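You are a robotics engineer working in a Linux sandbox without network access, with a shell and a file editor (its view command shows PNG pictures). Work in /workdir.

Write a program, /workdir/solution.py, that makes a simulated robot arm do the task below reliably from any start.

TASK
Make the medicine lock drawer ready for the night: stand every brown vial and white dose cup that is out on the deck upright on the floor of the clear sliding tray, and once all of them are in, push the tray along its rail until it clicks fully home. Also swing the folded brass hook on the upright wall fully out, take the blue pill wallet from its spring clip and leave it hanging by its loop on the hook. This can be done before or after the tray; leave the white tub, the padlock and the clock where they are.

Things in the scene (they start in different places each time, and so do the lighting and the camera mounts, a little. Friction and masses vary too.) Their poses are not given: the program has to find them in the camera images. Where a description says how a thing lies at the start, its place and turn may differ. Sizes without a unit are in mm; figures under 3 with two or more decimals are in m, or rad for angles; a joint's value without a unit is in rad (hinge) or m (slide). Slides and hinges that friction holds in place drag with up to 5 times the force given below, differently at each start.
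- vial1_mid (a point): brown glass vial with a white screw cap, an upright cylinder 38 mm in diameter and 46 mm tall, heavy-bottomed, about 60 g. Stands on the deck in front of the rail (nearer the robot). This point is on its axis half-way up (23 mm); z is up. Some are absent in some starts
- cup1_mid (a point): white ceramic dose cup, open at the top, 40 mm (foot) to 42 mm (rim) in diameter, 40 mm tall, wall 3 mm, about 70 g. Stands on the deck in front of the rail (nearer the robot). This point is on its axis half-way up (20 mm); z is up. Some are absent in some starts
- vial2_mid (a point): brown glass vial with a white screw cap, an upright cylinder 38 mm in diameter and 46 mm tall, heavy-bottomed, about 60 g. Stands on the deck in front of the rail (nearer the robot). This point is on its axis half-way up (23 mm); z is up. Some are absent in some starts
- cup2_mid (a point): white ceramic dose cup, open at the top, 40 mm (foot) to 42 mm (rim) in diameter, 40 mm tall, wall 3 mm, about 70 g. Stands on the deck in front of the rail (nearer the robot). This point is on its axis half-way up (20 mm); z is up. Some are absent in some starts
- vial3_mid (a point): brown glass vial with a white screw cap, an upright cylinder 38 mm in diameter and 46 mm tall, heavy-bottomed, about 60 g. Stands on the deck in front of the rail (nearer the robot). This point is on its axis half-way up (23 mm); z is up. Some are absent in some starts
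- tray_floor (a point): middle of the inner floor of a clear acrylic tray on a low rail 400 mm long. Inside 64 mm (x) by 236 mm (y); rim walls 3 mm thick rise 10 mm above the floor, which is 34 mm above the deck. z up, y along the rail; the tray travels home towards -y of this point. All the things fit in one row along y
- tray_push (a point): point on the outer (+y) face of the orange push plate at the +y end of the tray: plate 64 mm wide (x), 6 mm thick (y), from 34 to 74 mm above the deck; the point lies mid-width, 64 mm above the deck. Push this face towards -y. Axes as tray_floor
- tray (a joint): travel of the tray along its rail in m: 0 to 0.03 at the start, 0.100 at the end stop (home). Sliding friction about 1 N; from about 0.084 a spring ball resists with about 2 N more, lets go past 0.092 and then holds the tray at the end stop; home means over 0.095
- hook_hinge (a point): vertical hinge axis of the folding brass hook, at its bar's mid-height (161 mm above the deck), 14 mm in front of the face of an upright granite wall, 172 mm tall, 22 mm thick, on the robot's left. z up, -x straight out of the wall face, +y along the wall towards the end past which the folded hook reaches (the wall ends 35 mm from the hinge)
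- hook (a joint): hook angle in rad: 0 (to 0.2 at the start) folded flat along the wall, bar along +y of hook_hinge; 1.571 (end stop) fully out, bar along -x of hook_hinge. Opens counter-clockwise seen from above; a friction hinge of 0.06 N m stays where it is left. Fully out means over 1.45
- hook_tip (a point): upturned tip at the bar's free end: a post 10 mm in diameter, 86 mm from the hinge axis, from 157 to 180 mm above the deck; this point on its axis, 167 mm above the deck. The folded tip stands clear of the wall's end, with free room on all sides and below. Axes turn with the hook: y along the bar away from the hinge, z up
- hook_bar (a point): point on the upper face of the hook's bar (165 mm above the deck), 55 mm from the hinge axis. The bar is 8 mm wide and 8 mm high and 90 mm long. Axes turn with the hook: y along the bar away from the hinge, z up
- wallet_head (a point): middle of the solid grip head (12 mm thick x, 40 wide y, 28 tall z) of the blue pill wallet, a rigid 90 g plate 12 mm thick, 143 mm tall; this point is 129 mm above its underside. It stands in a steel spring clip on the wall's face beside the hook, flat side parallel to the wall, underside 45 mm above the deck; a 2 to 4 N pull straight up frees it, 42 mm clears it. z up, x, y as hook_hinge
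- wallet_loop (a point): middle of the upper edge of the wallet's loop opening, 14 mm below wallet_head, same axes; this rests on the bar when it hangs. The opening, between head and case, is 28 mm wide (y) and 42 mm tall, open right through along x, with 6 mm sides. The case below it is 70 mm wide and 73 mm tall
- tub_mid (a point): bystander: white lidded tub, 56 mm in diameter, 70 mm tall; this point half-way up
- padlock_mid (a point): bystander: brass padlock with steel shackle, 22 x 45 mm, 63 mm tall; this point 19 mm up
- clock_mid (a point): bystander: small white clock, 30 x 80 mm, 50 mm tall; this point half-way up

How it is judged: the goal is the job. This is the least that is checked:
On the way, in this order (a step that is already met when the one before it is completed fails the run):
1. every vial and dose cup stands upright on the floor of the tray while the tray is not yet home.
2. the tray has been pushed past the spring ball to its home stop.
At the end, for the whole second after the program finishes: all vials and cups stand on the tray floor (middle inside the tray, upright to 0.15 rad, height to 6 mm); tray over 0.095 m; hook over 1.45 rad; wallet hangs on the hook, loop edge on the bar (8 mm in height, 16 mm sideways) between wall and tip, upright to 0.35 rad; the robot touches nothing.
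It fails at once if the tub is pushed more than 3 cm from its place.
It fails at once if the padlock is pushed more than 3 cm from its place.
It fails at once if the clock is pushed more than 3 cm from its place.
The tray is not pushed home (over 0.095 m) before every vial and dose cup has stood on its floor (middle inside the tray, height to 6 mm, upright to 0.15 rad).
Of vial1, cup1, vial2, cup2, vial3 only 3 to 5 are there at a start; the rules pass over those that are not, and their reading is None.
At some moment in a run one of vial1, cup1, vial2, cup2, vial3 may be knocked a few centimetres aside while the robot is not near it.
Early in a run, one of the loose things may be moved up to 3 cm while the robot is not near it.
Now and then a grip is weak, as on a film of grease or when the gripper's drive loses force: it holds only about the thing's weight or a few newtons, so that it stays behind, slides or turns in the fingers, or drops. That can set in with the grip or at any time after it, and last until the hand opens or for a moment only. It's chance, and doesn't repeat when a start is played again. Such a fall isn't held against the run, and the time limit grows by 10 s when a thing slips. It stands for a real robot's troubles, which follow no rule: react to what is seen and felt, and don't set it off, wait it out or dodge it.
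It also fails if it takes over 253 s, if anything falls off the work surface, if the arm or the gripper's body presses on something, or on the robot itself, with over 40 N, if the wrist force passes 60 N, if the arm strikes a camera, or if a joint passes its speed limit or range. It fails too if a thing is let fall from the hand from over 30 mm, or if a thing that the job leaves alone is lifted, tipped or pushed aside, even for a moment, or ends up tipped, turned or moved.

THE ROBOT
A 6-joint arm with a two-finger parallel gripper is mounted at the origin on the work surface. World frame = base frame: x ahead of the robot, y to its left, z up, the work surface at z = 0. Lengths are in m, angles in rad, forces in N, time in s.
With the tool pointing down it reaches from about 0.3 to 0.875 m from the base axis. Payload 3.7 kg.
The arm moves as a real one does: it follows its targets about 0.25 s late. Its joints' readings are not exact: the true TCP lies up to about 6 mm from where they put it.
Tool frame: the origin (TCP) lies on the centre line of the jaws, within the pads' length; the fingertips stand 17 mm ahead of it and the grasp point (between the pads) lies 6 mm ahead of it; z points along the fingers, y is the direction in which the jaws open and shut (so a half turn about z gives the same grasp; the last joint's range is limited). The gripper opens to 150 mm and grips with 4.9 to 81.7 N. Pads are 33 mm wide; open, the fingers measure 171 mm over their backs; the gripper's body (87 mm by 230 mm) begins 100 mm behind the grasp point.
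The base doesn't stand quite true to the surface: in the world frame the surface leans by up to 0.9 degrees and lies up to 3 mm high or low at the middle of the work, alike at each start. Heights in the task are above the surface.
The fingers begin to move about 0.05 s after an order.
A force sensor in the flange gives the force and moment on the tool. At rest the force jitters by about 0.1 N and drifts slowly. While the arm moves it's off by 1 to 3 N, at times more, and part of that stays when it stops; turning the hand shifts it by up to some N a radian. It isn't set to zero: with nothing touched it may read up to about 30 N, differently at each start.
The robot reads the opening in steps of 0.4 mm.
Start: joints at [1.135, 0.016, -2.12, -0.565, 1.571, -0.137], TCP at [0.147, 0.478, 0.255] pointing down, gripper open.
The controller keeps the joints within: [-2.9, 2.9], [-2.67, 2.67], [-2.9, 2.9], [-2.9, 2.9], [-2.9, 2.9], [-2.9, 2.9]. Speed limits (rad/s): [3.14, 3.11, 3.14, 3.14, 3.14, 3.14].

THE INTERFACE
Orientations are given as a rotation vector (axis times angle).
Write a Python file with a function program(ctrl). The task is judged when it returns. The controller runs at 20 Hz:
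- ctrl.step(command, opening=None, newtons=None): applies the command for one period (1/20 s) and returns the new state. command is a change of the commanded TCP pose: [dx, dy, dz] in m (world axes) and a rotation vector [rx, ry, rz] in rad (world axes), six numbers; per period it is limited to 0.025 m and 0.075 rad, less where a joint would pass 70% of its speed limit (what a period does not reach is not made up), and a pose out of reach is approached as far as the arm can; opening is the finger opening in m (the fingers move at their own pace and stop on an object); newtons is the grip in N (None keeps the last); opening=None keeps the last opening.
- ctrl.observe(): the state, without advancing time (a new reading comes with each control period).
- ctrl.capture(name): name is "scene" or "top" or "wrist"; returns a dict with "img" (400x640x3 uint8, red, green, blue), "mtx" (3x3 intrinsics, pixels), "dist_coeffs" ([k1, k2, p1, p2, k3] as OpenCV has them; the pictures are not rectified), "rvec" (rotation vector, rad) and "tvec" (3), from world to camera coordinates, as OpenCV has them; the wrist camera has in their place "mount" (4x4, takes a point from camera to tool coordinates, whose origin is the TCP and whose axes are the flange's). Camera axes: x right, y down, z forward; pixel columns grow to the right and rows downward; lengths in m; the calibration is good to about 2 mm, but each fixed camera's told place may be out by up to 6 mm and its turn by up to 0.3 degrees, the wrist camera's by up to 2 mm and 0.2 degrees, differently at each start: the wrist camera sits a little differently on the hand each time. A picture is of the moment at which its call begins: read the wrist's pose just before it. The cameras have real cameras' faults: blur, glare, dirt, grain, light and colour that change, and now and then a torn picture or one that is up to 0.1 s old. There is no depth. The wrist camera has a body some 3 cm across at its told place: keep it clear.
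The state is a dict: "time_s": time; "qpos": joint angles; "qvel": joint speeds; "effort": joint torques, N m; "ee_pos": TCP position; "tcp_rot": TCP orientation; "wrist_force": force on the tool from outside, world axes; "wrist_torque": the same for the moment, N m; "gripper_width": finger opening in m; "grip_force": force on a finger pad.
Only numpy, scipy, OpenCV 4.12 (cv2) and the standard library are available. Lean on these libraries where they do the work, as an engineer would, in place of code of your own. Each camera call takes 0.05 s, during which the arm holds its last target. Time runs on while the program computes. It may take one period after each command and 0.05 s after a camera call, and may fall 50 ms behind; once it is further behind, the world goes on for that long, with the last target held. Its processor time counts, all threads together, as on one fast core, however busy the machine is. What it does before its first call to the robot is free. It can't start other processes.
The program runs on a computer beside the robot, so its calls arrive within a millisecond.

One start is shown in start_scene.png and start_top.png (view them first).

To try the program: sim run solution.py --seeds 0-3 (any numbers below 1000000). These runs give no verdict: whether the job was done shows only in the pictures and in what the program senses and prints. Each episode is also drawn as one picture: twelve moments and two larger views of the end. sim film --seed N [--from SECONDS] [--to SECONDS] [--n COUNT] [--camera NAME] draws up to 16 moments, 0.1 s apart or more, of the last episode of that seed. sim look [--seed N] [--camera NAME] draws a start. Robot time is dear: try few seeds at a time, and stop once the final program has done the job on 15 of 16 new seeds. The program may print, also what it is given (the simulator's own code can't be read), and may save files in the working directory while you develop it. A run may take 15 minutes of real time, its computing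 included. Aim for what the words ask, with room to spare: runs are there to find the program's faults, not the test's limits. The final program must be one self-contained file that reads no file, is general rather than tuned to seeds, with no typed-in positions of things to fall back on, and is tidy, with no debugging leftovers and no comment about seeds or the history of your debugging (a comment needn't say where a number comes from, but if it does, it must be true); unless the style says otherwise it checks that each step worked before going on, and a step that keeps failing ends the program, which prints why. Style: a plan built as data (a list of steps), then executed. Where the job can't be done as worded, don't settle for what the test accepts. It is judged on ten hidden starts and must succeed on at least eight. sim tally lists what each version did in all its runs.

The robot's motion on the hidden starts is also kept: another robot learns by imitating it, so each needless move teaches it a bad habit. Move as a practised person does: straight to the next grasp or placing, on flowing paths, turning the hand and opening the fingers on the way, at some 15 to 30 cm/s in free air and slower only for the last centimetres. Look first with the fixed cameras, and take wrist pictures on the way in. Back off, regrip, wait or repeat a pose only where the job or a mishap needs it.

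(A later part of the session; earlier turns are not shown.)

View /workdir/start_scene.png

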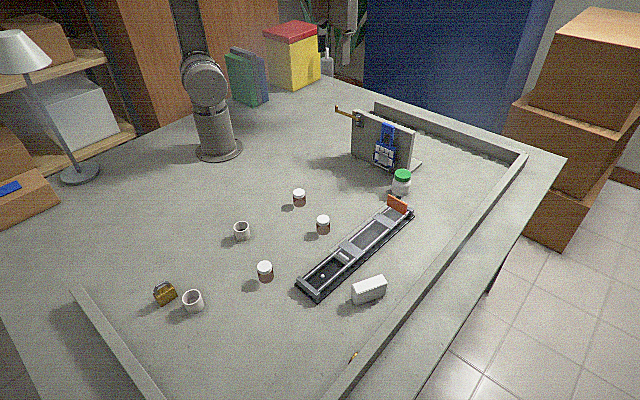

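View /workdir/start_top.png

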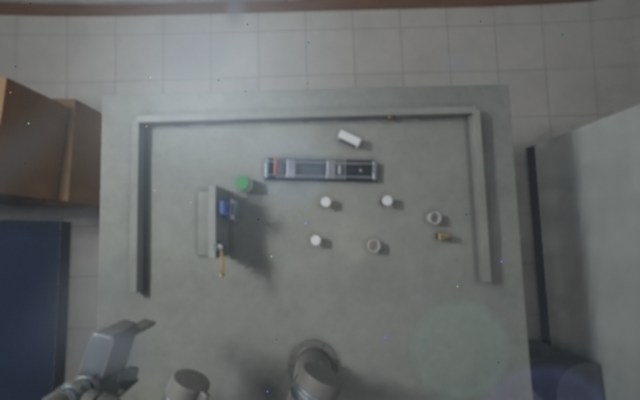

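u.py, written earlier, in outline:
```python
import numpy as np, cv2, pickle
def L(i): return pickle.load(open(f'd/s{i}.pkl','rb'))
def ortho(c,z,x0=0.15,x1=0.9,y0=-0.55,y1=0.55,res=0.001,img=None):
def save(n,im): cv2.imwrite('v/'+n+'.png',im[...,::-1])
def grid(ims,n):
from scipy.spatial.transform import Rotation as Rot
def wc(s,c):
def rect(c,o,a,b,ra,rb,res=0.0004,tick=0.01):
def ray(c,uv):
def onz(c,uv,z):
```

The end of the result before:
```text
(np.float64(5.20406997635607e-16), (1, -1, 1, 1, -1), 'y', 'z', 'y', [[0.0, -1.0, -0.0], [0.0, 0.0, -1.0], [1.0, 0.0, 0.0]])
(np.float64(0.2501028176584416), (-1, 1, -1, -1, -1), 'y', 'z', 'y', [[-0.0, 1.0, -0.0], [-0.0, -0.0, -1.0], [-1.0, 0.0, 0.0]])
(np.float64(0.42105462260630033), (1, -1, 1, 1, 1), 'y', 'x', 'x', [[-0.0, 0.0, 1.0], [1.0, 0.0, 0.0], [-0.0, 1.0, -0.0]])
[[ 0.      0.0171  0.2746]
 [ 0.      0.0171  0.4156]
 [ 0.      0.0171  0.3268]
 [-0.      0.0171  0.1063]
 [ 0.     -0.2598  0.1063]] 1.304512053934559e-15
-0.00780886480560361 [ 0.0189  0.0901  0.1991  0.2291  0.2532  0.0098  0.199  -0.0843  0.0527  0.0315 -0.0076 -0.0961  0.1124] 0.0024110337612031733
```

```bash
cd /workdir; cat > arm.py <<'E'

PERIOD = 0.05
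RAMP = 0.35
TURN_SPEED = 1.0


def hand_rotation(yaw, pitch):
    return Rotation.from_euler("ZXY", [yaw, np.pi, pitch])


def joint_steps(q, twist):
    """Joint changes that give a small TCP twist at joint angles q."""
    links = np.array([(0, 0.068, 0.275), (0, 0, 0.416), (0, 0, 0.327), (0, 0, 0.213), (0, -0.260, 0), (0, 0, 0)])
    local_axes = np.array([(0, 0, 1), (0, 1, 0), (0, -1, 0), (0, 1, 0), (0, 0, 1), (0, -1, 0)])
    turns = Rotation.from_rotvec(local_axes * q[:, None]).as_matrix()
    frames = list(itertools.accumulate(turns, np.matmul))
    axes = np.einsum("nij,nj->ni", frames, local_axes)
    to_tcp = np.cumsum(np.einsum("nij,nj->ni", frames, links)[::-1], axis=0)[::-1]
    return np.linalg.lstsq(np.c_[np.cross(axes, to_tcp), axes].T, twist, rcond=None)[0]


@dataclass
class Stroke:
    """A straight move with eased ends. Overlapping strokes add up to a rounded path."""
    start: float
    cruise: float
    ramp: float
    change: np.ndarray

    @property
    def end(self):
        return self.start + self.cruise + self.ramp

    def share(self, clock):
        def area(t):
            u = min(max(t / self.ramp, 0.0), 1.0)
            return self.ramp * (u ** 3 - u ** 4 / 2) + max(t - self.ramp, 0.0)
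        return (area(clock - self.start) - area(clock - self.start - self.cruise)) / self.cruise


class Arm:
    def __init__(self, ctrl):
        self.ctrl = ctrl
        self.state = ctrl.observe()
        x_axis = self.hand[:, 0]
        self.sent = np.r_[self.state["ee_pos"], np.arctan2(x_axis[1], x_axis[0]), 0.0]
        self.origin = self.sent.copy()
        self.strokes = []
        self.clock = 0.0
        self.opening = self.newtons = None
        self.history = [self.state]

    @property
    def tcp(self):
        return self.state["ee_pos"]

    @property
    def hand(self):
        return Rotation.from_rotvec(self.state["tcp_rot"]).as_matrix()

    @property
    def goal(self):
        return self.origin + sum(s.change for s in self.strokes)

    @property
    def time_left(self):
        return max([s.end - self.clock for s in self.strokes], default=0.0)

    def planned(self, clock):
        return self.origin + sum(s.change * s.share(clock) for s in self.strokes)

    def twist_to(self, pose):
        turn = hand_rotation(*pose[3:]) * hand_rotation(*self.sent[3:]).inv()
        return np.r_[pose[:3] - self.sent[:3], turn.as_rotvec()]

    def tick(self):
        late = self.ctrl.observe()["time_s"] - self.state["time_s"]
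        advance = PERIOD + min(late, PERIOD)
        while True:
            pose = self.planned(self.clock + advance)
            twist = self.twist_to(pose)
            load = max(np.linalg.norm(twist[:3]) / 0.024, np.linalg.norm(twist[3:]) / 0.072,
                       np.abs(joint_steps(self.state["qpos"], twist)).max() / 0.08)
            if load <= 1 or advance < 0.005:
                break
            advance *= 0.95 / load
        self.clock += advance
        self.sent = pose
        self.origin = self.origin + sum(s.change for s in self.strokes if s.end <= self.clock)
        self.strokes = [s for s in self.strokes if s.end > self.clock]
        self.state = self.ctrl.step(twist, opening=self.opening, newtons=self.newtons)
        self.history = self.history[-9:] + [self.state]

    def glide(self, point, yaw=None, pitch=None, speed=0.28, ramp=RAMP):
        goal = self.goal
        change = np.r_[point, goal[3] if yaw is None else yaw, goal[4] if pitch is None else pitch] - goal
        cruise = max(np.linalg.norm(change[:3]) / speed, np.linalg.norm(change[3:]) / TURN_SPEED, 0.1)
        self.strokes.append(Stroke(self.clock, cruise, ramp, change))

    def run(self, overlap=0.0, watch=None):
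        while self.time_left > overlap + 0.02:
            self.tick()
            if watch and watch():
                return True
        return False
E
cat > probe3_main.py <<'E'
def program(ctrl):
    np.set_printoptions(precision=4,suppress=True,linewidth=200)
    a=Arm(ctrl); a.opening=0
    a.glide([0.25,0.1,0.3],yaw=1.57); a.run(0.3)
    for k,(x,y) in enumerate([(0.35,0.0),(0.3,-0.3),(0.64,-0.47),(0.62,0.14),(0.79,0.3)]):
        a.glide([x,y,0.16],yaw=1.57 if y>-0.1 else 1.2); a.run(); a.glide([x,y,0.032]); a.run()
        for i in range(8): a.tick()
        e=a.tcp-a.sent[:3]
        f0=a.state['wrist_force']; out=[]
        a.glide([x,y,0.0],speed=0.008,ramp=0.1)
        for i in range(90):
            a.tick(); f=a.state['wrist_force']-f0
            out.append((a.sent[2]*1e3,a.tcp[2]*1e3,f[2]))
            if f[2]>2.5: break
        print(x,y,'deck z %.1f'%(a.tcp[2]*1e3-17),e*1e3)
        a.strokes=[];a.origin=a.sent.copy();a.origin[2]=a.tcp[2]
        if k in(1,3):
            for i in range(8):
                a.tick(); out.append((a.sent[2]*1e3,a.tcp[2]*1e3,(a.state['wrist_force']-f0)[2]))
            print(np.array(out)[-12:].round(1).T)
        a.glide([x,y,0.16]); a.run()
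E
cat vis.py arm.py probe3_main.py > probe3.py; sim run probe3.py --seeds 2-4
```

```text
seed 2: ran (34.0 s)
  peaks (forces smoothed over 0.04 s; joint_speed as a share of its limit): {'wrist_N': 24.56, 'joint_speed': 0.57}
  printed:
    0.35 0.0 deck z -1.6 [0.5869 0.1641 2.0714]
    0.3 -0.3 deck z 2.8 [0.7336 0.338  2.0685]
    [[18.4 18.  17.6 17.2 19.8 19.8 19.8 19.8 19.8 19.8 19.8 19.8]
     [20.9 20.5 20.1 19.8 19.8 19.8 19.8 19.8 19.9 19.9 19.9 19.9]
     [ 0.4  0.6  0.6 13.8 19.6 25.9 22.4 13.3  5.3  3.5  2.2  1.9]]
    0.64 -0.47 deck z 4.4 [0.6242 0.0986 2.9235]
    0.62 0.14 deck z -3.9 [0.8324 0.3058 2.5941]
    [[11.6 11.2 10.8 10.4 13.1 13.1 13.1 13.1 13.1 13.1 13.1 13.1]
     [14.2 13.8 13.3 13.1 13.  13.  13.  13.  13.  13.1 13.1 13.1]
     [ 0.   0.1  0.   9.3 16.  16.8 16.2 16.  11.8  9.9  8.4  6.7]]
    0.79 0.3 deck z -6.5 [0.7636 0.6326 3.0432]
seed 3: ran (32.95 s)
  peaks (forces smoothed over 0.04 s; joint_speed as a share of its limit): {'wrist_N': 24.42, 'joint_speed': 0.57}
  printed:
    0.35 0.0 deck z -1.6 [0.5911 0.1524 2.0798]
    0.3 -0.3 deck z 2.9 [0.7454 0.3237 2.0803]
    [[18.4 18.  17.6 17.2 19.9 19.9 19.9 19.9 19.9 19.9 19.9 19.9]
     [21.  20.5 20.1 19.9 19.8 19.8 19.8 19.8 19.9 19.9 19.9 19.9]
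     [-0.2 -0.5 -0.4 12.3 18.4 24.2 21.5 11.9  4.5  2.3  1.2  1. ]]
    0.64 -0.47 deck z 4.4 [0.6311 0.096  2.9339]
    0.62 0.14 deck z 4.0 [0.8347 0.3122 2.5996]
    [[19.6 19.2 18.8 18.4 21.  21.  21.  21.  21.  21.  21.  21. ]
     [22.1 21.7 21.3 21.  20.9 20.9 20.9 20.9 20.9 20.9 21.  21. ]
     [ 0.4  0.5  0.2  4.3 13.6 14.8 14.3 14.3 10.8  8.8  7.2  5.9]]
    0.79 0.3 deck z -6.4 [0.7766 0.6315 3.0675]
seed 4: ran (34.05 s)
  peaks (forces smoothed over 0.04 s; joint_speed as a share of its limit): {'wrist_N': 24.45, 'joint_speed': 0.57}
  printed:
    0.35 0.0 deck z -1.6 [0.5868 0.1664 2.0814]
    0.3 -0.3 deck z 2.9 [0.7438 0.3435 2.0779]
    [[18.4 18.  17.6 17.2 19.9 19.9 19.9 19.9 19.9 19.9 19.9 19.9]
     [20.9 20.6 20.2 19.9 19.8 19.8 19.8 19.8 19.9 19.9 19.9 19.9]
     [-0.1  0.3  0.5 13.5 19.  25.2 22.  12.9  4.9  2.7  2.   1.3]]
    0.64 -0.47 deck z 4.4 [0.6251 0.0746 2.9358]
    0.62 0.14 deck z -3.9 [0.8358 0.3187 2.6076]
    [[11.6 11.2 10.8 10.4 13.1 13.1 13.1 13.1 13.1 13.1 13.1 13.1]
     [14.2 13.8 13.4 13.1 13.  13.  13.  13.  13.  13.1 13.1 13.1]
     [-0.1 -0.2  0.5  9.1 16.1 17.4 16.3 16.1 11.9 10.2  8.1  7.1]]
    0.79 0.3 deck z -6.5 [0.7638 0.6268 3.0608]
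seed 2 drawn, picture: /workdir/pics/film_22_2.png
seed 3 drawn, picture: /workdir/pics/film_22_3.png
seed 4 drawn, picture: /workdir/pics/film_22_4.png
3 run
```

```bash
cd /workdir; cat > p1_head.py <<'E'
"""Load the medicine tray, push it home, swing the hook out and hang the pill wallet on it.

The fixed cameras give a first map of the deck, from which the plan (a list of steps) is built.
Each step sharpens its target with wrist pictures taken on the way in, and checks its result.
Everything is worked out in the deck frame: the world frame levelled to the work surface.
A pose is (x, y, z, yaw); lengths are in m, except in the edge models, which are written in mm.
"""
import itertools
from collections import deque
from dataclasses import dataclass, field

import cv2
import numpy as np
from scipy.spatial.transform import Rotation

cv2.setNumThreads(1)

MM = 0.001
UP = np.array([0.0, 0.0, 1.0])

# Lean and height of the work surface as the arm reads them, measured by touch.
DECK_TURN = Rotation.from_rotvec([-0.0137, 0.0015, 0.0]).as_matrix()
DECK_ORIGIN = np.array([0.0, 0.0, -0.001])

# Gripper
FINGERTIP = 0.017           # ahead of the TCP
PAD_HALF_WIDTH = 0.0165
FINGER_THICKNESS = 0.008    # near the tip

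# Things
HEIGHT = {"vial": 0.046, "cup": 0.040}
DIAMETER = {"vial": 0.038, "cup": 0.042}
TRAY_FLOOR = 0.034
PLATE_FACE = 0.124          # from the middle of the tray
HINGE_HEIGHT = 0.161
WALLET_TOP = 0.188


def turned(yaw):
    c, s = np.cos(yaw), np.sin(yaw)
    return np.array([[c, -s, 0], [s, c, 0], [0, 0, 1.0]])


def outer(pose, x=0.0, y=0.0, z=0.0):
    """Deck coordinates of a point given in the frame of pose."""
    return pose[:3] + turned(pose[3]) @ (x, y, z)


def inner(pose, points):
    """Coordinates, in the frame of pose, of points given in the deck frame."""
    return (points - pose[:3]) @ turned(pose[3])


def at_height(point, z):
    return np.array([point[0], point[1], z])


def apart(a, b):
    """Horizontal distance."""
    return float(np.hypot(a[0] - b[0], a[1] - b[1]))


def box_corners(xs, ys, zs):
    return np.array(list(itertools.product(xs, ys, zs)))


E
cat > p2_vis.py <<'E'
# ---------------------------------------------------------------- edge models
# A model has one row per edge sample: point, tangent, inward direction, cue.
# The cue says how the inward side differs: it is brighter, redder, or just different.

BRIGHT, WARM, ANY = 0, 1, 2


def line(a, b, inward, cue, count):
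    a, b = np.array(a, float), np.array(b, float)
    points = a + (np.arange(count)[:, None] + 0.5) / count * (b - a)
    rest = np.r_[(b - a) / np.linalg.norm(b - a), inward, cue]
    return np.c_[points * MM, np.tile(rest, (count, 1))]


def rectangle(x, y, z, cue, nx, ny, sign=1):
    return np.vstack([line((x[0], y[0], z), (x[1], y[0], z), (0, sign, 0), cue, nx),
                      line((x[0], y[1], z), (x[1], y[1], z), (0, -sign, 0), cue, nx),
                      line((x[0], y[0], z), (x[0], y[1], z), (sign, 0, 0), cue, ny),
                      line((x[1], y[0], z), (x[1], y[1], z), (-sign, 0, 0), cue, ny)])


def circle(centre, radius, cue, count, sign=1):
    angles = np.arange(count) * 2 * np.pi / count
    out = np.c_[np.cos(angles), np.sin(angles), np.zeros(count)]
    return np.c_[(centre + radius * out) * MM, np.cross(UP, out), -sign * out, np.full(count, cue)]


def moved(model, shift=(0, 0, 0), turn=np.eye(3)):
    return np.c_[model[:, :3] @ turn.T + shift, model[:, 3:6] @ turn.T, model[:, 6:9] @ turn.T, model[:, 9]]


# Origin at the middle of the foot.
TOPS = {"vial": circle((0, 0, 46), 18.7, BRIGHT, 40),
        "cup": np.vstack([circle((0, 0, 40), 21.3, BRIGHT, 26), circle((0, 0, 40), 17.5, BRIGHT, 26, -1)])}
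# Origin at the middle of the tray floor: the carriage blocks seen through it, the plate, the rail's rods.
BLOCKS = np.vstack([rectangle((-31, 31), (y - 15, y + 15), -4, BRIGHT, 10, 4) for y in (-70, 70)])
PLATE = rectangle((-32, 32), (118, 124), 40, WARM, 10, 3)
RODS = np.vstack([line((x + 3 * s, a, -12), (x + 3 * s, b, -12), (-s, 0, 0), BRIGHT, 5)
                  for x in (-24, 24) for s in (-1, 1) for a, b in ((-50, 50), (-200, -125))])
RAIL_SIDES = np.vstack([line((40 * s, -210, -28), (40 * s, 130, -28), (s, 0, 0), BRIGHT, 16) for s in (-1, 1)])
TRAY = np.vstack([BLOCKS, PLATE, RODS])
BALL = circle((0, 0, -12), 5.5, BRIGHT, 16)
# Origin on the hinge axis at the bar's mid-height.
WALL = np.vstack([rectangle((14, 36), (-185, 35), 11, ANY, 5, 18), circle((0, 0, 10), 7.5, ANY, 20)])
BAR = np.vstack([line((4 * s, 12, 2), (4 * s, 80, 2), (-s, 0, 0), WARM, 14) for s in (-1, 1)]
                + [circle((0, 86, 14), 5, WARM, 12)])
CLIP = np.array([-0.008, -0.118, WALLET_TOP - HINGE_HEIGHT])
# Origin at the middle of the wallet's top face.
HEAD = rectangle((-6, 6), (-20, 20), 0, WARM, 6, 12, -1)
WALLET_SIDES = np.vstack([line((0, s * y, a), (0, s * y, b), (0, s, 0), WARM, 10)
                          for s in (-1, 1) for y, a, b in ((22, -68, 0), (37, -140, -72))]
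                         + [line((6, -18, 0), (6, 18, 0), (0, 0, 1), WARM, 8)])


# ---------------------------------------------------------------- pictures

LOG_LEVELS = np.log(np.arange(256, dtype=np.float32) + 20)
BODY_ROW = 302              # the gripper's body fills the wrist picture below this row


class View:
    """An undistorted picture with its camera pose, prepared for matching edge models."""

    def __init__(self, shot, turn, eye):
        self.eye = eye
        self.camera = shot["mtx"] @ np.c_[turn.T, -turn.T @ eye]
        self.log = cv2.LUT(cv2.undistort(shot["img"], shot["mtx"], shot["dist_coeffs"]), LOG_LEVELS)
        self.free = np.ones(self.log.shape[:2], np.float32)
        planes = cv2.transform(self.log, np.float32([[1 / 3, 1 / 3, 1 / 3], [1, 0, -1]]))
        planes = cv2.GaussianBlur(planes, (0, 0), 0.9)
        gx, gy = cv2.Sobel(planes, -1, 1, 0), cv2.Sobel(planes, -1, 0, 1)
        power = gx * gx + gy * gy
        noise = np.maximum(6 * np.median(power[80:BODY_ROW:4, 160:480:4].reshape(-1, 2), axis=0), 0.01)
        scale = cv2.pow(cv2.add(power, (*map(float, noise), 0, 0)), -0.5)
        self.edges = cv2.merge([gx * scale, gy * scale])

    def project(self, points):
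        h = points.reshape(-1, 3) @ self.camera[:, :3].T + self.camera[:, 3]
        return (h[:, :2] / np.maximum(h[:, 2:], 0.01)).astype(np.float32).reshape(*points.shape[:-1], 2)

    def hide(self, points):
        """Leave out the part of the picture that a convex body covers."""
        cv2.fillConvexPoly(self.free, cv2.convexHull(self.project(points).astype(np.int32)), 0)

    def shows(self, model, pose):
        """The share of the model that is in plain sight."""
        pixels = self.project(moved(model, pose[:3], turned(pose[3]))[None, :, :3])
        return float(cv2.remap(self.free, pixels, None, cv2.INTER_NEAREST).mean())

    def colour(self, points, weights):
        """A mix of the log colour channels at a grid of points, less its median."""
        values = cv2.remap(self.log, self.project(points), None, cv2.INTER_LINEAR) @ np.float32(weights)
        return values - np.median(values)

    def score(self, model, poses):
        """Edge support for the model, at most 1, at each of the poses."""
        scores = np.empty(len(poses))
        cue = model[:, 9]
        for yaw in np.unique(poses[:, 3]):
            rows = poses[:, 3] == yaw
            points, along, inward = (model[:, i:i + 3] @ turned(yaw).T for i in (0, 3, 6))
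            middle = points + poses[rows, :3].mean(axis=0)
            at, ahead, inside = self.project(np.stack([middle, middle + MM * along, middle + MM * inward]))
            normal = (ahead - at)[:, ::-1] * np.float32([1, -1])
            normal *= np.sign(np.sum(normal * (inside - at), axis=1, keepdims=True))
            normal /= np.linalg.norm(normal, axis=1, keepdims=True) + 1e-9
            pixels = self.project(points + poses[rows, None, :3])
            edges = cv2.remap(self.edges, pixels, None, cv2.INTER_LINEAR)
            free = cv2.remap(self.free, pixels, None, cv2.INTER_NEAREST)
            bright, warm = (edges[..., i] * normal[:, 0] + edges[..., i + 2] * normal[:, 1] for i in (0, 1))
            support = np.where(cue == BRIGHT, bright, np.where(cue == WARM, warm, np.maximum(abs(bright), abs(warm))))
            scores[rows] = (support * free).sum(axis=1) / np.maximum(free.sum(axis=1), 0.55 * len(model))
        return scores

    def fit(self, model, guess, span, step=(0.002, 0.002, 0.002, 0.02), rounds=3):
        """The best pose within guess +- span, found on ever finer grids, and its score."""
        best, span, step = np.array(guess, float), np.array(span, float), np.array(step, float)
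        for _ in range(rounds):
            counts = np.round(span / step).astype(int)
            axes = [b + np.arange(-n, n + 1) * s for b, n, s in zip(best, counts, step)]
            poses = np.stack(np.meshgrid(*axes), axis=-1).reshape(-1, 4)
            scores = self.score(model, poses)
            best = poses[np.argmax(scores)]
            span, step = np.minimum(span, step * 0.8), step * 0.4
        return best, float(scores.max())


def fixed_view(shots):
    """The view of a fixed camera, from the median of three pictures or from a single one."""
    shot = dict(shots[0])
    if len(shots) == 3:
        a, b, c = (s["img"] for s in shots)
        shot["img"] = np.maximum(np.minimum(a, b), np.minimum(np.maximum(a, b), c))
    turn = cv2.Rodrigues(shot["rvec"])[0].T
    return View(shot, DECK_TURN.T @ turn, DECK_TURN.T @ (-turn @ shot["tvec"] - DECK_ORIGIN))


def wrist_view(shot, tcp, hand, opening):
    """The view of the wrist camera, with the gripper masked out."""
    shot = dict(shot, img=cv2.medianBlur(shot["img"], 3))
    view = View(shot, hand @ shot["mount"][:3, :3], tcp + hand @ shot["mount"][:3, 3])
    view.free[BODY_ROW:] = 0
    for side in (-1, 1):
        finger = [(x, side * (opening / 2 + y), z) for x in (-0.018, 0.017)
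                  for y, z in ((-0.002, 0.018), (0.008, 0.018), (-0.002, -0.09), (0.018, -0.09))]
        view.hide(tcp + np.array(finger) @ hand.T)
    return view


# ---------------------------------------------------------------- the survey

GRID = 0.002
ORANGE, BLUE, YELLOW, GREEN = (1, -1, 0), (-1, 0, 1), (0, 1, -1), (-0.5, 1, -0.5)


def deck_grid(xs, ys, z):
    x, y = np.meshgrid(np.arange(*xs, GRID), np.arange(*ys, GRID), indexing="ij")
    return np.dstack([x, y, np.full_like(x, z)])


def find_colour(views, weights, grid, size):
    """The grid point around which all the views show most of a colour, and how much."""
    maps = [cv2.GaussianBlur(view.colour(grid, weights), (0, 0), size / GRID) for view in views]
    strength = np.prod(np.maximum(maps, 0), axis=0) ** (1 / len(views))
    best = np.unravel_index(np.argmax(strength), strength.shape)
    return grid[best], float(strength[best])


def ring_map(view, kind, grid):
    """How well the top of a vial or cup fits at each point of a grid at its height."""
    grey = cv2.GaussianBlur(view.colour(grid, (1 / 3, 1 / 3, 1 / 3)), (0, 0), 1.0)
    gx, gy = cv2.Sobel(grey, -1, 1, 0), cv2.Sobel(grey, -1, 0, 1)
    power = gx * gx + gy * gy
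    scale = (power + 6 * np.median(power[::3, ::3]) + 1e-4) ** -0.5
    y, x = np.mgrid[-14:15, -14:15] * GRID
    radius = np.hypot(x, y) + 1e-9
    rings = {"vial": [(0.019, 1)], "cup": [(0.022, 0.5), (0.0155, -0.5)]}[kind]
    bands = [(np.exp(-0.5 * ((radius - r) / 0.0012) ** 2), weight) for r, weight in rings]
    kernel = sum(band / band.sum() * weight for band, weight in bands) / -radius
    return cv2.filter2D(gx * scale, -1, kernel * x) + cv2.filter2D(gy * scale, -1, kernel * y)


def find_standing(scene, top, xs, ys, floor=0.0):
    """(kind, foot, score) of everything in the area that looks like a standing vial or cup, best first."""
    grids = {kind: deck_grid(xs, ys, floor + height) for kind, height in HEIGHT.items()}
    scores = np.array([ring_map(scene, kind, grid) for kind, grid in grids.items()])
    if top:
        backing = np.max([ring_map(top, kind, grid) for kind, grid in grids.items()], axis=0)
        scores = 0.75 * scores + 0.25 * cv2.dilate(backing, np.ones((9, 9), np.uint8))
    best = scores.max(axis=0)
    peaks = np.argwhere((best == cv2.dilate(best, np.ones((25, 25), np.uint8))) & (best > 0.45))
    found = [(list(HEIGHT)[scores[:, i, j].argmax()], at_height(grids["vial"][i, j], floor), float(best[i, j]))
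             for i, j in peaks]
    return sorted(found, key=lambda f: -f[2])


def blend(fits):
    """The mean of (pose, score) fits, the better ones counting far more."""
    poses, scores = zip(*fits)
    return np.average(poses, axis=0, weights=np.maximum(scores, 0.01) ** 4), max(scores)


def find_tray(scene, top):
    """The tray's pose and score, and how far the spring ball lies beyond the tray's middle."""
    plate, _ = find_colour((scene, top), ORANGE, deck_grid((0.45, 0.9), (-0.3, 0.35), 0.058), 0.012)
    model = moved(np.vstack([TRAY, RAIL_SIDES]), (0, -PLATE_FACE, 0))
    guess = (*plate[:2], TRAY_FLOOR, 0)
    fits = [view.fit(model, guess, (0.018, 0.018, 0, 0.24), (0.003, 0.003, 1, 0.02)) for view in (scene, top)]
    fits = [(np.r_[outer(pose, y=-PLATE_FACE), pose[3]], score) for pose, score in fits]
    pose = fits[0][0]
    ball, _ = scene.fit(BALL, np.r_[outer(pose, y=-0.172), 0], (0.008, 0.024, 0, 0))
    return *blend(fits), -inner(pose, ball[:3])[1]


def find_wall(scene, top):
    """The hinge's pose and score."""
    wallet, _ = find_colour((scene, top), BLUE, deck_grid((0.3, 0.8), (0.1, 0.55), 0.17), 0.012)
    fits = []
    for view in (scene, top):
        model = np.vstack([moved(WALL, -CLIP), WALLET_SIDES if view is scene else HEAD,
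                           moved(BAR, -CLIP, turned(0.1))])
        pose, score = view.fit(model, (*wallet[:2], WALLET_TOP, np.pi / 2 + 0.1), (0.024, 0.024, 0, 0.54),
                               (0.004, 0.004, 1, 0.03))
        fits.append((np.r_[outer(pose, *-CLIP), pose[3]], score))
    print(fits)
    return blend(fits)


E
cat > t3.py <<'E'
from u import *
exec(open('p1_head.py').read()+open('p2_vis.py').read())
import time,sys
def draw(v,shape,pose,im,k=1,col=(255,0,0)):
    for p in v.project(shape[:,:3]@turned(pose[3]).T+pose[:3]): cv2.circle(im,tuple(int(x) for x in np.round((p+0.5)*k-0.5)),1,col,-1)
def img(v,k): return cv2.resize((np.exp(v.log)-20).clip(0,255).astype(np.uint8),None,fx=k,fy=k,interpolation=cv2.INTER_CUBIC)
if __name__=='__main__':
  ims=[]
  for i in range(12):
    d=L(i); t0=time.process_time(); sc,tp=fixed_view(d['scene']),fixed_view(d['top'])
    tr,s,b=find_tray(sc,tp); t1=time.process_time(); w,ws=find_wall(sc,tp); t2=time.process_time()
    th=find_standing(sc,tp,(0.25,0.75),(-0.5,0.3)); t3=time.process_time()
    th=[t for t in th if inner(tr,t[1])[0]<-0.05]
    pl=find_colour([sc],YELLOW,deck_grid((0.25,tr[0]),(-0.55,0.0),0.022),0.01)
    print(i,tr,'%.2f ball %.3f'%(s,b),w,'%.2f'%ws,' t %.2f %.2f %.2f'%(t1-t0,t2-t1,t3-t2),' '.join('%s%.2f'%(k[0],s) for k,p,s in th),pl)
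    im=img(sc,2); draw(sc,TRAY,tr,im,2); draw(sc,WALL,w,im,2);draw(sc,BAR,w,im,2,(0,255,0));draw(sc,moved(WALLET_SIDES,CLIP),w,im,2); draw(sc,moved(BALL,(0,-b,0)),tr,im,2)
    for k,p,s in th[:5]: draw(sc,TOPS[k],np.r_[p,0],im,2)
    draw(sc,circle((0,0,0),25,0,20),np.r_[pl[0],0],im,2)
    ims.append(im[180:720,300:940])
  save('a',grid(ims,3))
E
python3 t3.py
```

View /workdir/v/a.png

```text
[(array([0.4529, 0.3095, 0.161 , 1.5208]), 0.8111808896064758), (array([0.4653, 0.3028, 0.161 , 1.4956]), 0.730256199836731)]
0 [ 0.6957 -0.046   0.034   0.0679] 0.84 ball 0.189 [0.4579 0.3069 0.161  1.5108] 0.81  t 0.32 0.17 0.77 v0.97 v0.95 v0.94 c0.90 c0.83 (array([ 0.408, -0.398,  0.022]), 0.3712233304977417)
[(array([0.4438, 0.2934, 0.161 , 1.888 ]), 0.8384016752243042), (array([0.436 , 0.3047, 0.161 , 1.8136]), 0.7349540591239929)]
1 [ 0.6995 -0.1471  0.034  -0.0379] 0.78 ball 0.165 [0.4409 0.2976 0.161  1.8604] 0.84  t 0.62 0.18 0.75 v0.95 v0.94 v0.88 c0.81 c0.75 (array([ 0.422, -0.39 ,  0.022]), 0.2828691899776459)
[(array([0.4731, 0.3034, 0.161 , 1.528 ]), 0.8674207329750061), (array([0.4815, 0.299 , 0.161 , 1.4656]), 0.7074376344680786)]
2 [ 0.6788 -0.1774  0.034  -0.0148] 0.80 ball 0.168 [0.4757 0.302  0.161  1.5089] 0.87  t 0.38 0.18 0.73 v0.95 v0.95 v0.93 c0.89 c0.87 (array([ 0.402, -0.404,  0.022]), 0.43750128149986267)
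[(array([0.4817, 0.2756, 0.161 , 1.7608]), 0.8645849823951721), (array([0.4818, 0.2774, 0.161 , 1.6828]), 0.6957014799118042)]
3 [ 0.6639 -0.0181  0.034  -0.0094] 0.83 ball 0.170 [0.4817 0.2761 0.161  1.7378] 0.86  t 0.38 0.18 0.74 v0.96 v0.93 v0.92 c0.83 c0.80 v0.45 (array([ 0.462, -0.418,  0.022]), 0.3326195776462555)
[(array([0.3891, 0.3531, 0.161 , 1.5556]), 0.8175488710403442), (array([0.394 , 0.3487, 0.161 , 1.5328]), 0.7462303042411804)]
4 [ 0.6974 -0.0843  0.034  -0.0139] 0.75 ball 0.167 [0.3911 0.3513 0.161  1.5463] 0.82  t 0.35 0.18 0.75 v0.96 v0.95 c0.83 c0.80 (array([ 0.44 , -0.456,  0.022]), 0.3209783434867859)
[(array([0.4239, 0.3236, 0.161 , 1.588 ]), 0.800545871257782), (array([0.4245, 0.3283, 0.161 , 1.5208]), 0.7155765891075134)]
5 [ 0.6906 -0.1524  0.034  -0.0183] 0.83 ball 0.160 [0.4241 0.3254 0.161  1.5618] 0.80  t 0.42 0.18 0.74 v0.94 c0.83 c0.75 (array([ 0.416, -0.418,  0.022]), 0.4311293065547943)
[(array([0.4802, 0.1932, 0.161 , 1.678 ]), 0.8578190803527832), (array([0.4778, 0.1926, 0.161 , 1.6588]), 0.77801114320755)]
6 [ 0.6684 -0.2263  0.034  -0.0927] 0.74 ball 0.161 [0.4792 0.193  0.161  1.6702] 0.86  t 0.50 0.18 0.74 v0.94 v0.93 v0.93 c0.81 c0.78 v0.60 v0.60 v0.56 v0.49 v0.46 v0.46 (array([ 0.668, -0.08 ,  0.022]), 0.2022317796945572)
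[(array([0.5122, 0.3147, 0.161 , 1.6024]), 0.8492401838302612), (array([0.5122, 0.3085, 0.161 , 1.5988]), 0.7127931714057922)]
7 [ 0.6174 -0.1617  0.034  -0.0481] 0.78 ball 0.176 [0.5122 0.3127 0.161  1.6012] 0.85  t 0.44 0.18 0.75 v0.96 v0.95 c0.90 c0.87 (array([ 0.416, -0.452,  0.022]), 0.35698312520980835)
[(array([0.5069, 0.2225, 0.161 , 1.7788]), 0.8524994254112244), (array([0.4936, 0.2335, 0.161 , 1.756 ]), 0.7931274771690369)]
8 [ 0.5712 -0.1615  0.034  -0.0677] 0.73 ball 0.183 [0.5012 0.2272 0.161  1.769 ] 0.85  t 0.31 0.18 0.73 v0.95 v0.91 c0.81 v0.49 (array([ 0.462, -0.416,  0.022]), 0.4339580237865448)
[(array([0.5232, 0.2662, 0.161 , 1.798 ]), 0.8478696942329407), (array([0.5348, 0.2634, 0.161 , 1.726 ]), 0.6789676547050476)]
9 [ 0.7084 -0.0581  0.034  -0.0997] 0.77 ball 0.181 [0.5266 0.2654 0.161  1.777 ] 0.85  t 1.27 0.18 0.74 v0.95 v0.95 v0.94 c0.47 (array([ 0.378, -0.422,  0.022]), 0.4378630816936493)
[(array([0.5141, 0.1943, 0.161 , 1.564 ]), 0.8009897470474243), (array([0.513 , 0.1913, 0.161 , 1.5256]), 0.6601510643959045)]
10 [ 0.6515 -0.1144  0.034   0.0124] 0.76 ball 0.180 [0.5137 0.1934 0.161  1.5519] 0.80  t 0.31 0.18 0.74 v0.96 v0.96 v0.92 c0.84 v0.51 (array([ 0.412, -0.44 ,  0.022]), 0.37505894899368286)
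[(array([0.3828, 0.353 , 0.161 , 1.5328]), 0.8268683552742004), (array([0.3791, 0.362 , 0.161 , 1.5112]), 0.6734911799430847)]
11 [0.6689 0.0212 0.034  0.0352] 0.80 ball 0.182 [0.3817 0.3558 0.161  1.5262] 0.83  t 0.30 0.17 0.75 v0.96 c0.86 v0.82 (array([ 0.464, -0.44 ,  0.022]), 0.3916829526424408)
```

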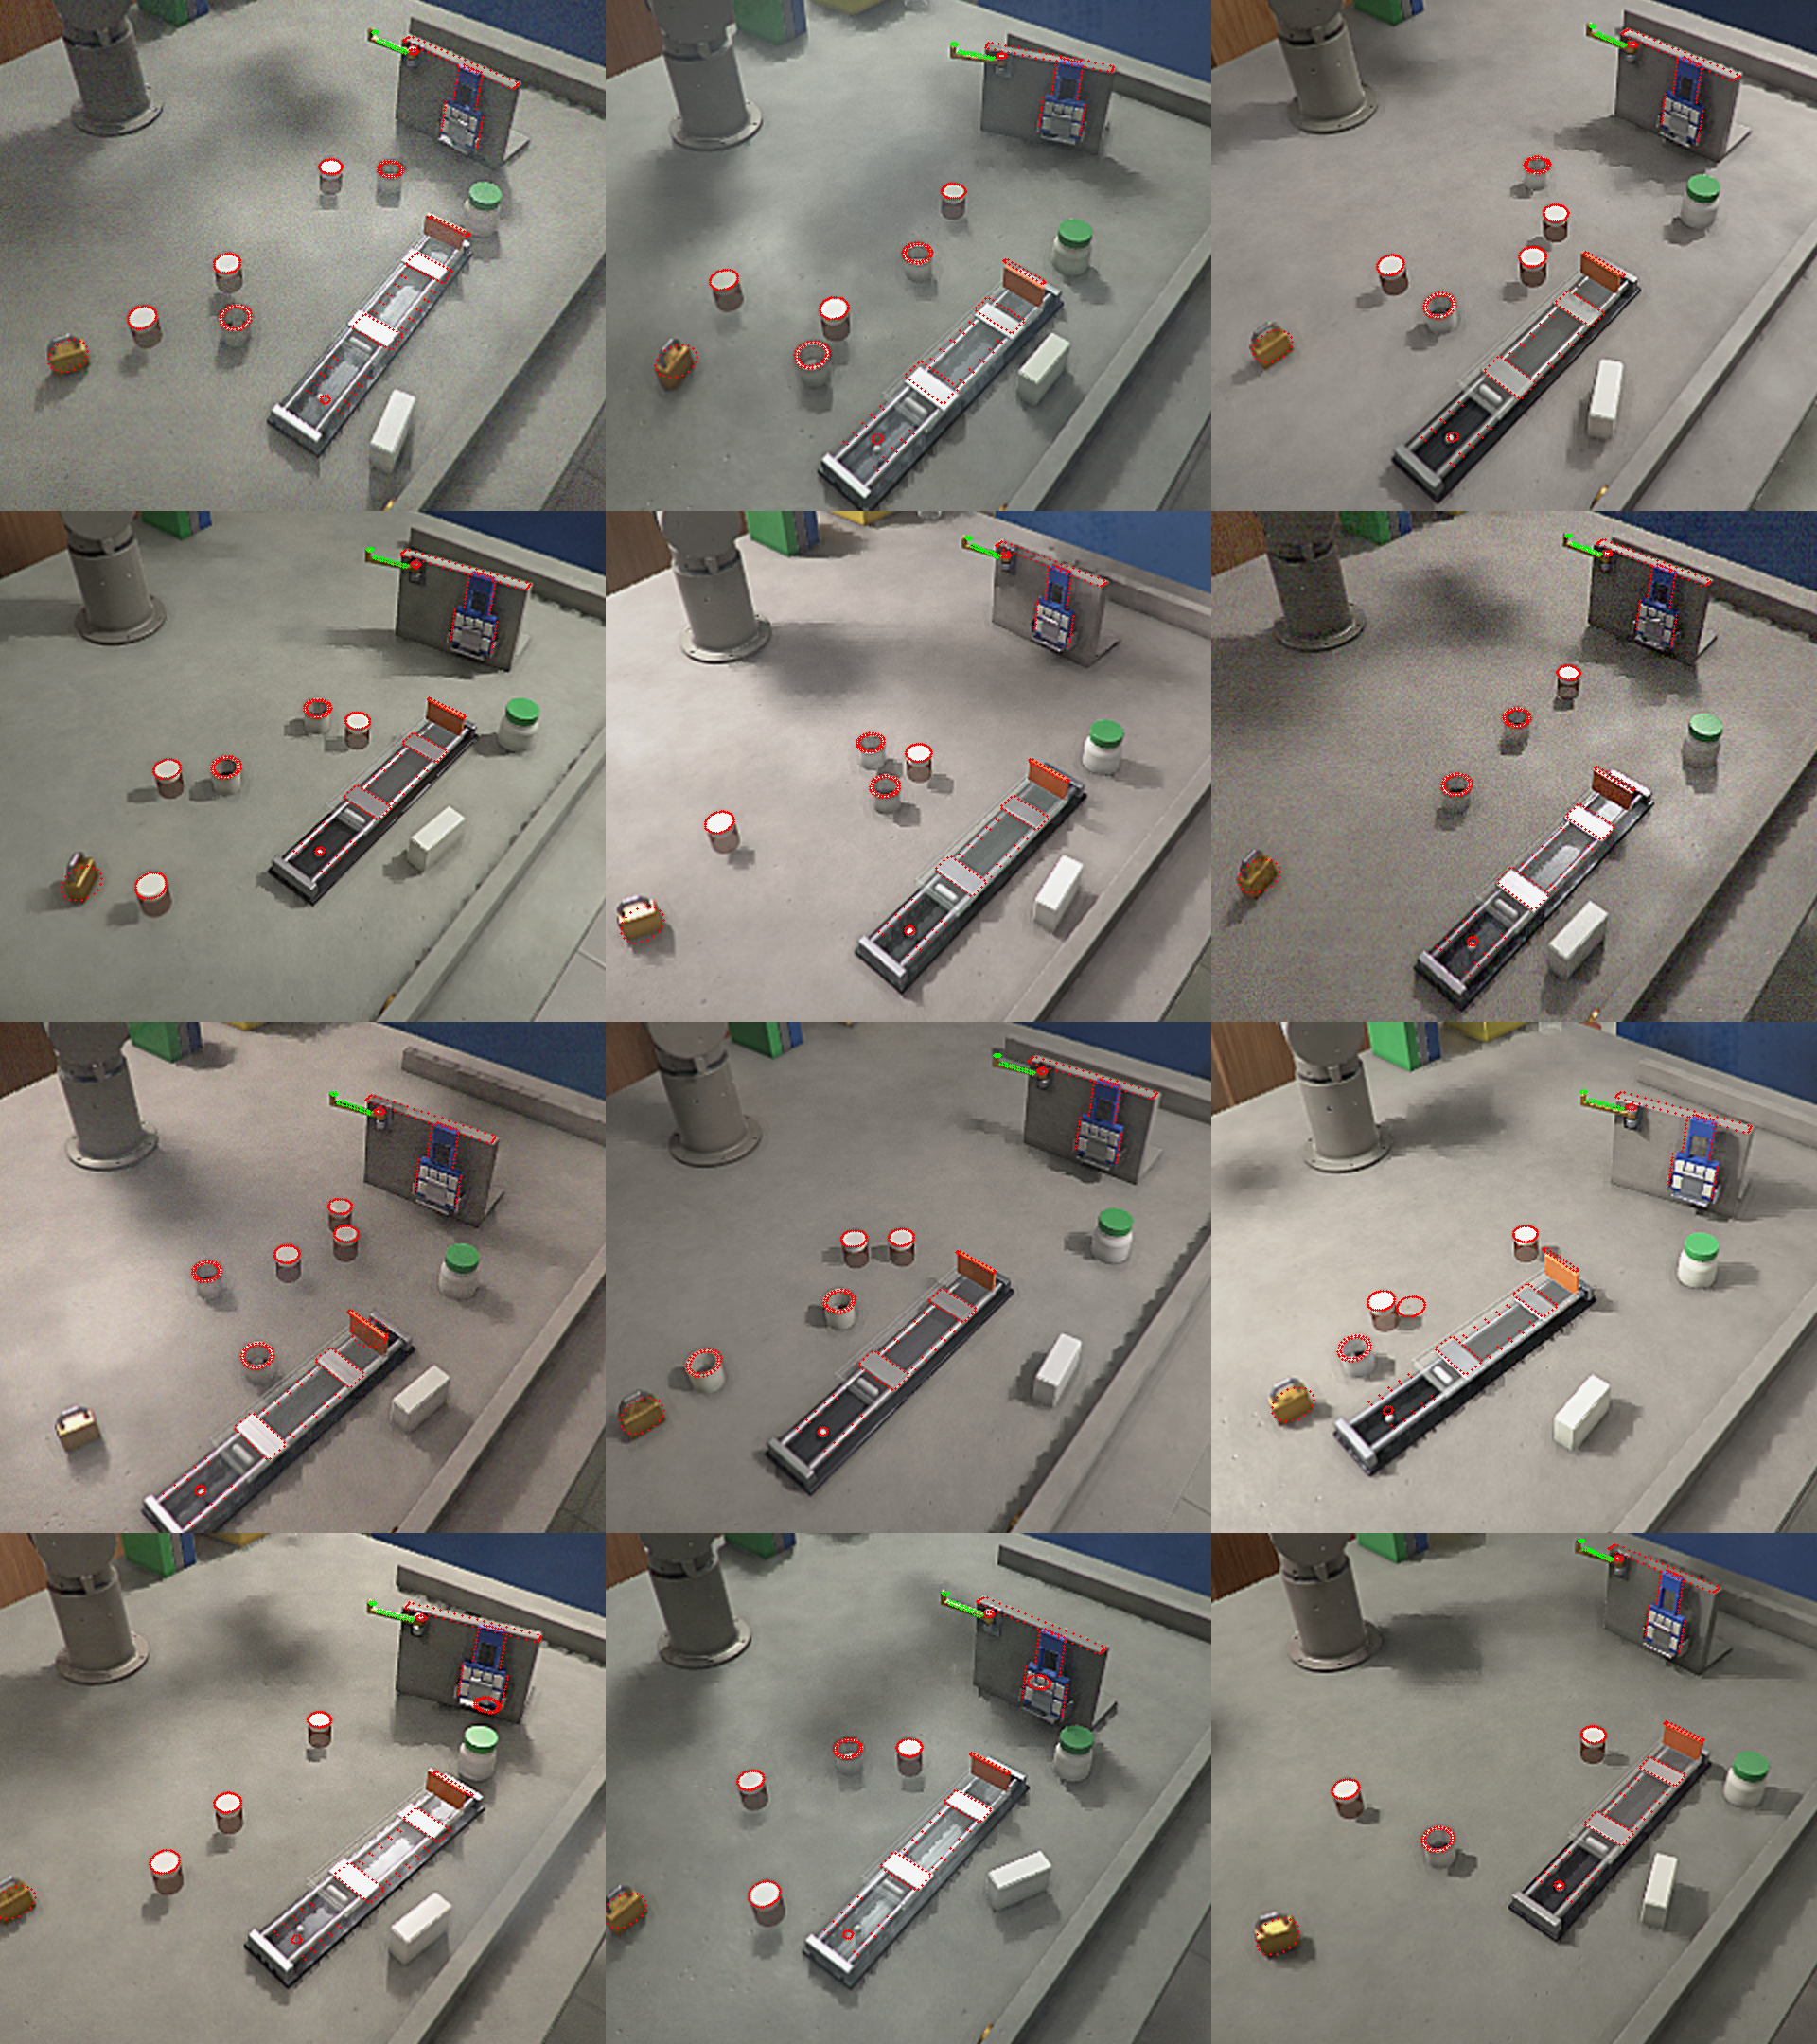

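```bash
cd /workdir; cat > t4.py <<'E'
from t3 import *
ENDS=np.vstack([rectangle((-33,33),(y-6,y+6),0,BRIGHT,10,2) for y in (-190,190)]+[circle((0,-136,-12),5.5,BRIGHT,16)])
ims=[]
for i in range(12):
    d=L(i); scene,top=fixed_view(d['scene']),fixed_view(d['top'])
    plate, _ = find_colour((scene, top), ORANGE, deck_grid((0.45, 0.9), (-0.3, 0.35), 0.058), 0.012)
    o=''
    for view,m in ((scene,np.vstack([TRAY,RAIL_SIDES[16:]])),(top,np.vstack([BLOCKS,PLATE,RAIL_SIDES]))):
        pose,s=view.fit(moved(m,(0,-PLATE_FACE,0)), (*plate[:2], TRAY_FLOOR, 0), (0.018, 0.018, 0, 0.2), (0.003, 0.003, 1, 0.015))
        pose=np.r_[outer(pose, y=-PLATE_FACE), pose[3]]
        q=np.arange(-0.01,0.04,0.0005); sc=view.score(ENDS,np.array([np.r_[outer(pose,y=-0.05+t),pose[3]] for t in q]))
        o+=' %s %.2f q %.1f %.2f |'%(pose[[0,1,3]],s,q[sc.argmax()]*1e3,sc.max())
        if view is scene:
            c=dict(d['scene'][0]); R=turned(pose[3])
            im=img(view,1); g=pose[:3]+np.arange(0.18,-0.28,-0.0005)[None,:,None]*R[:,1]+np.arange(.06,-.06,-.0005)[:,None,None]*R[:,0]
            im=cv2.remap(im,view.project(g),None,cv2.INTER_CUBIC); im[120,::3]=(255,0,0); im[::3,360]=(255,0,0); ims.append(im)
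    print(i,o)
save('a',grid(ims,2))
import cProfile; cProfile.run('find_standing(scene,top,(0.25,0.75),(-0.5,0.3))',sort='tottime')
E
python3 t4.py | head -28
```

View /workdir/v/a.png

```text
0  [ 0.6878 -0.0452  0.066 ] 0.61 q -2.0 0.64 | [ 0.6973 -0.0459  0.075 ] 0.82 q 1.0 0.71 |
1  [ 0.7046 -0.1566 -0.0354] 0.75 q 23.5 0.74 | [ 0.6976 -0.1426 -0.0312] 0.74 q 24.0 0.85 |
2  [ 0.675  -0.1815 -0.0162] 0.81 q 19.5 0.82 | [ 0.6833 -0.1737 -0.015 ] 0.78 q 14.0 0.78 |
3  [ 0.6632 -0.0212 -0.009 ] 0.71 q 19.5 0.38 | [ 0.6637 -0.0163 -0.009 ] 0.82 q 14.5 0.80 |
4  [ 0.6975 -0.0848 -0.0126] 0.75 q 20.0 0.54 | [ 0.6993 -0.0835 -0.015 ] 0.62 q 20.0 0.72 |
5  [ 0.6919 -0.1573 -0.0114] 0.65 q 28.0 0.86 | [ 0.6904 -0.1513 -0.0156] 0.82 q 27.0 0.72 |
6  [ 0.6695 -0.2267 -0.0954] 0.84 q 27.0 0.68 | [ 0.6672 -0.2264 -0.081 ] 0.58 q 26.5 0.77 |
7  [ 0.6169 -0.1626 -0.0492] 0.83 q 13.0 0.43 | [ 0.6172 -0.1609 -0.045 ] 0.76 q 11.0 0.78 |
8  [ 0.5767 -0.167  -0.066 ] 0.64 q 6.0 0.35 | [ 0.5703 -0.1595 -0.0636] 0.68 q 0.0 0.85 |
9  [ 0.699  -0.0572 -0.099 ] 0.55 q 20.0 0.81 | [ 0.7102 -0.0577 -0.1008] 0.74 q 22.5 0.83 |
10  [ 0.6526 -0.1142  0.0024] 0.66 q 22.0 0.67 | [ 0.6489 -0.1143  0.018 ] 0.74 q 19.5 0.85 |
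11  [0.6696 0.0194 0.036 ] 0.81 q 4.5 0.64 | [0.6673 0.0256 0.0426] 0.60 q 7.5 0.73 |
         668 function calls in 0.247 seconds

   Ordered by: internal time

   ncalls  tottime  percall  cumtime  percall filename:lineno(function)
        8    0.217    0.027    0.217    0.027 {filter2D}
        4    0.011    0.003    0.012    0.003 <string>:143(project)
        4    0.004    0.001    0.004    0.001 {remap}
        4    0.003    0.001    0.243    0.061 <string>:235(ring_map)
        8    0.003    0.000    0.003    0.000 {method 'partition' of 'numpy.ndarray' objects}
        4    0.001    0.000    0.001    0.000 {GaussianBlur}
        2    0.001    0.001    0.001    0.001 _shape_base_impl.py:676(dstack)
        4    0.001    0.000    0.020    0.005 <string>:156(colour)
        1    0.001    0.001    0.247    0.247 <string>:249(find_standing)
        8    0.001    0.000    0.001    0.000 {Sobel}
        4    0.001    0.000    0.001    0.000 {method 'astype' of 'numpy.ndarray' objects}
Exception ignored on flushing sys.stdout:
BrokenPipeError: [Errno 32] Broken pipe
```

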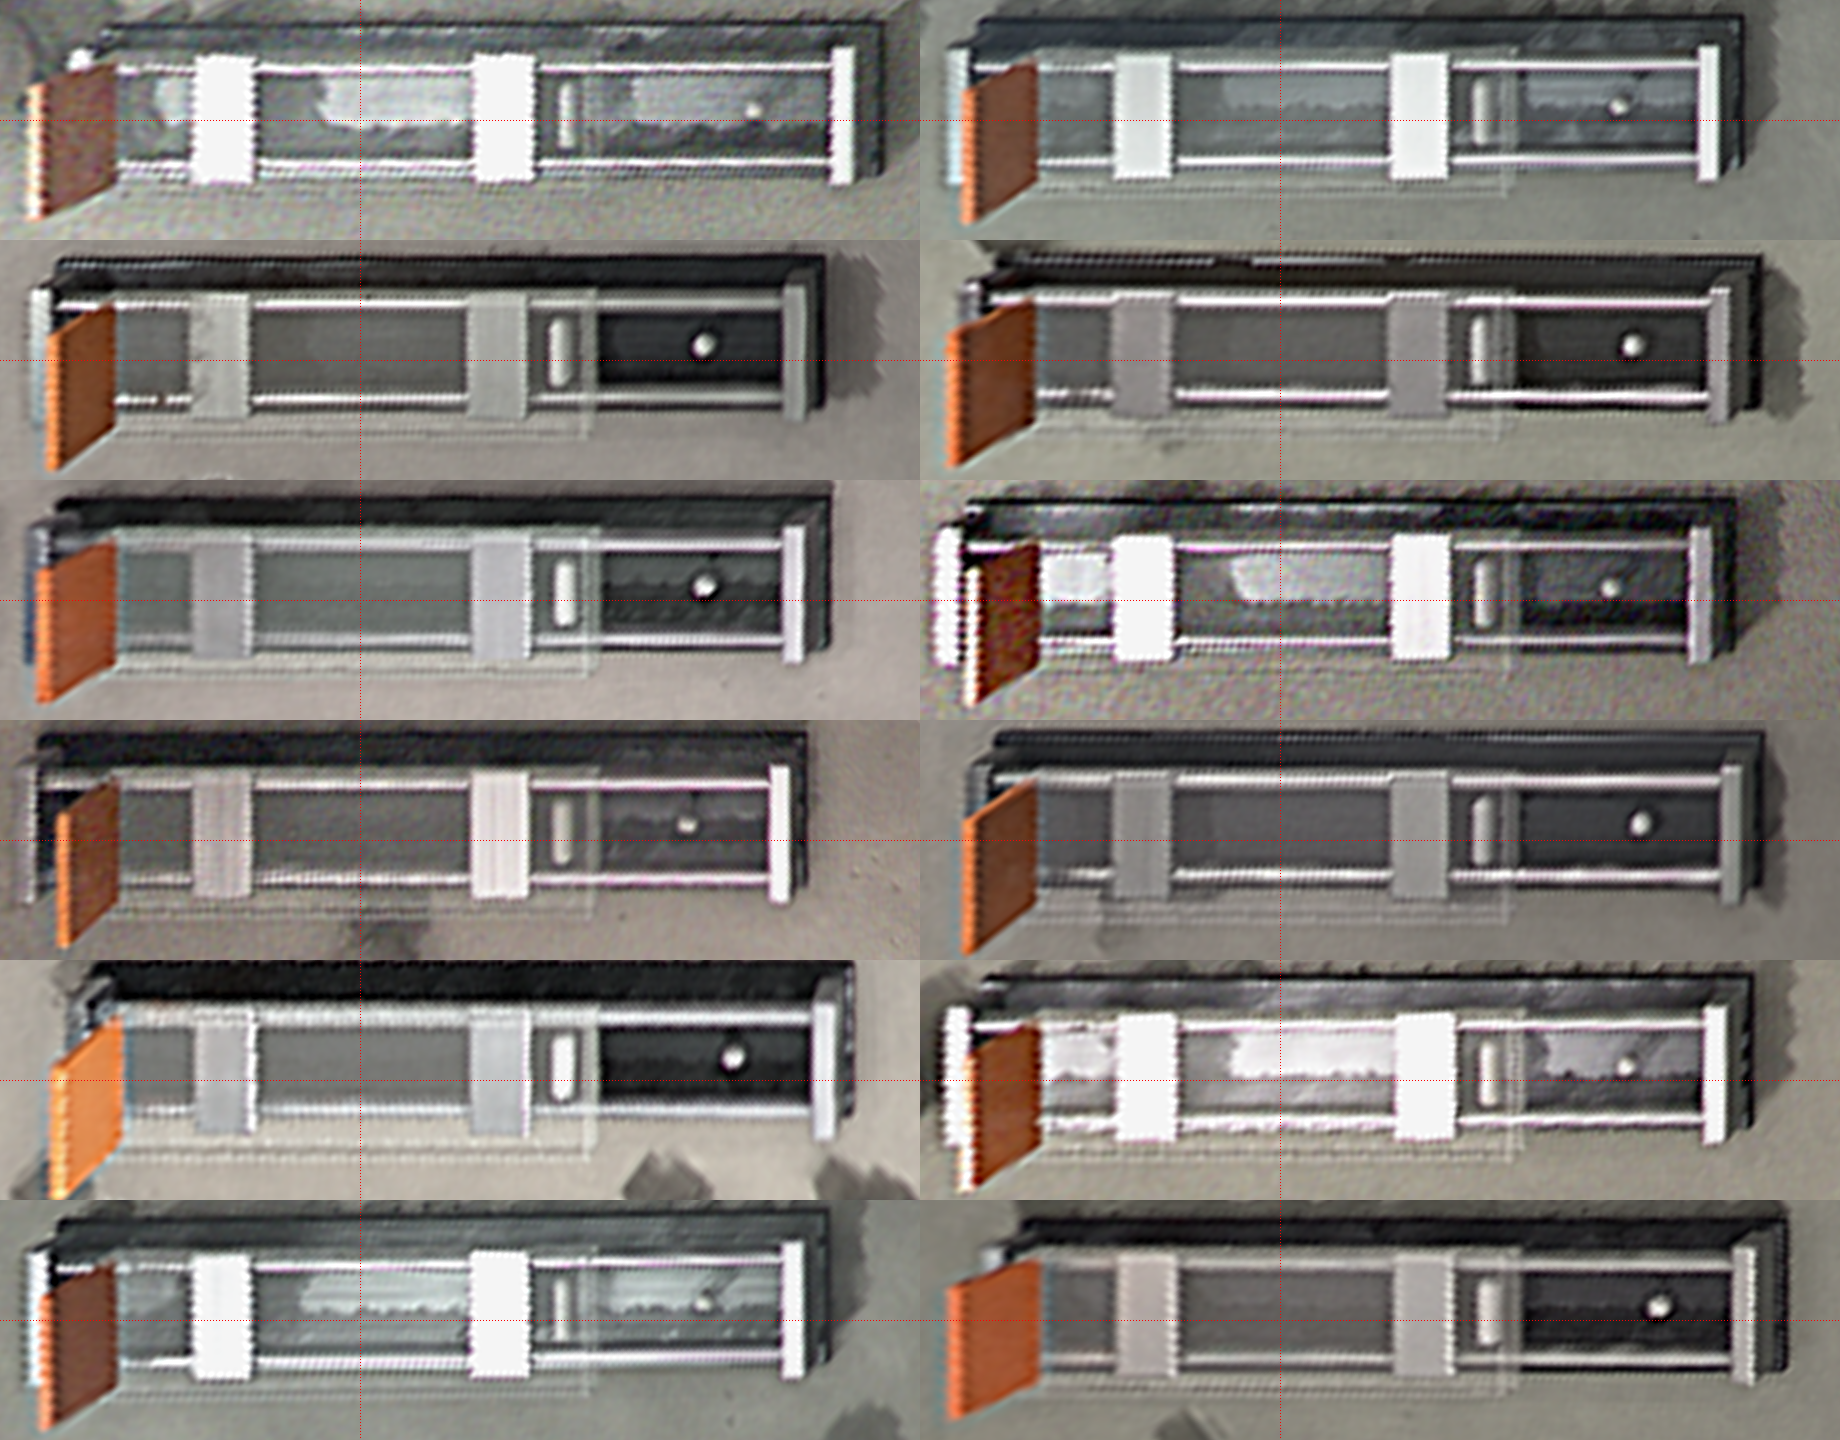

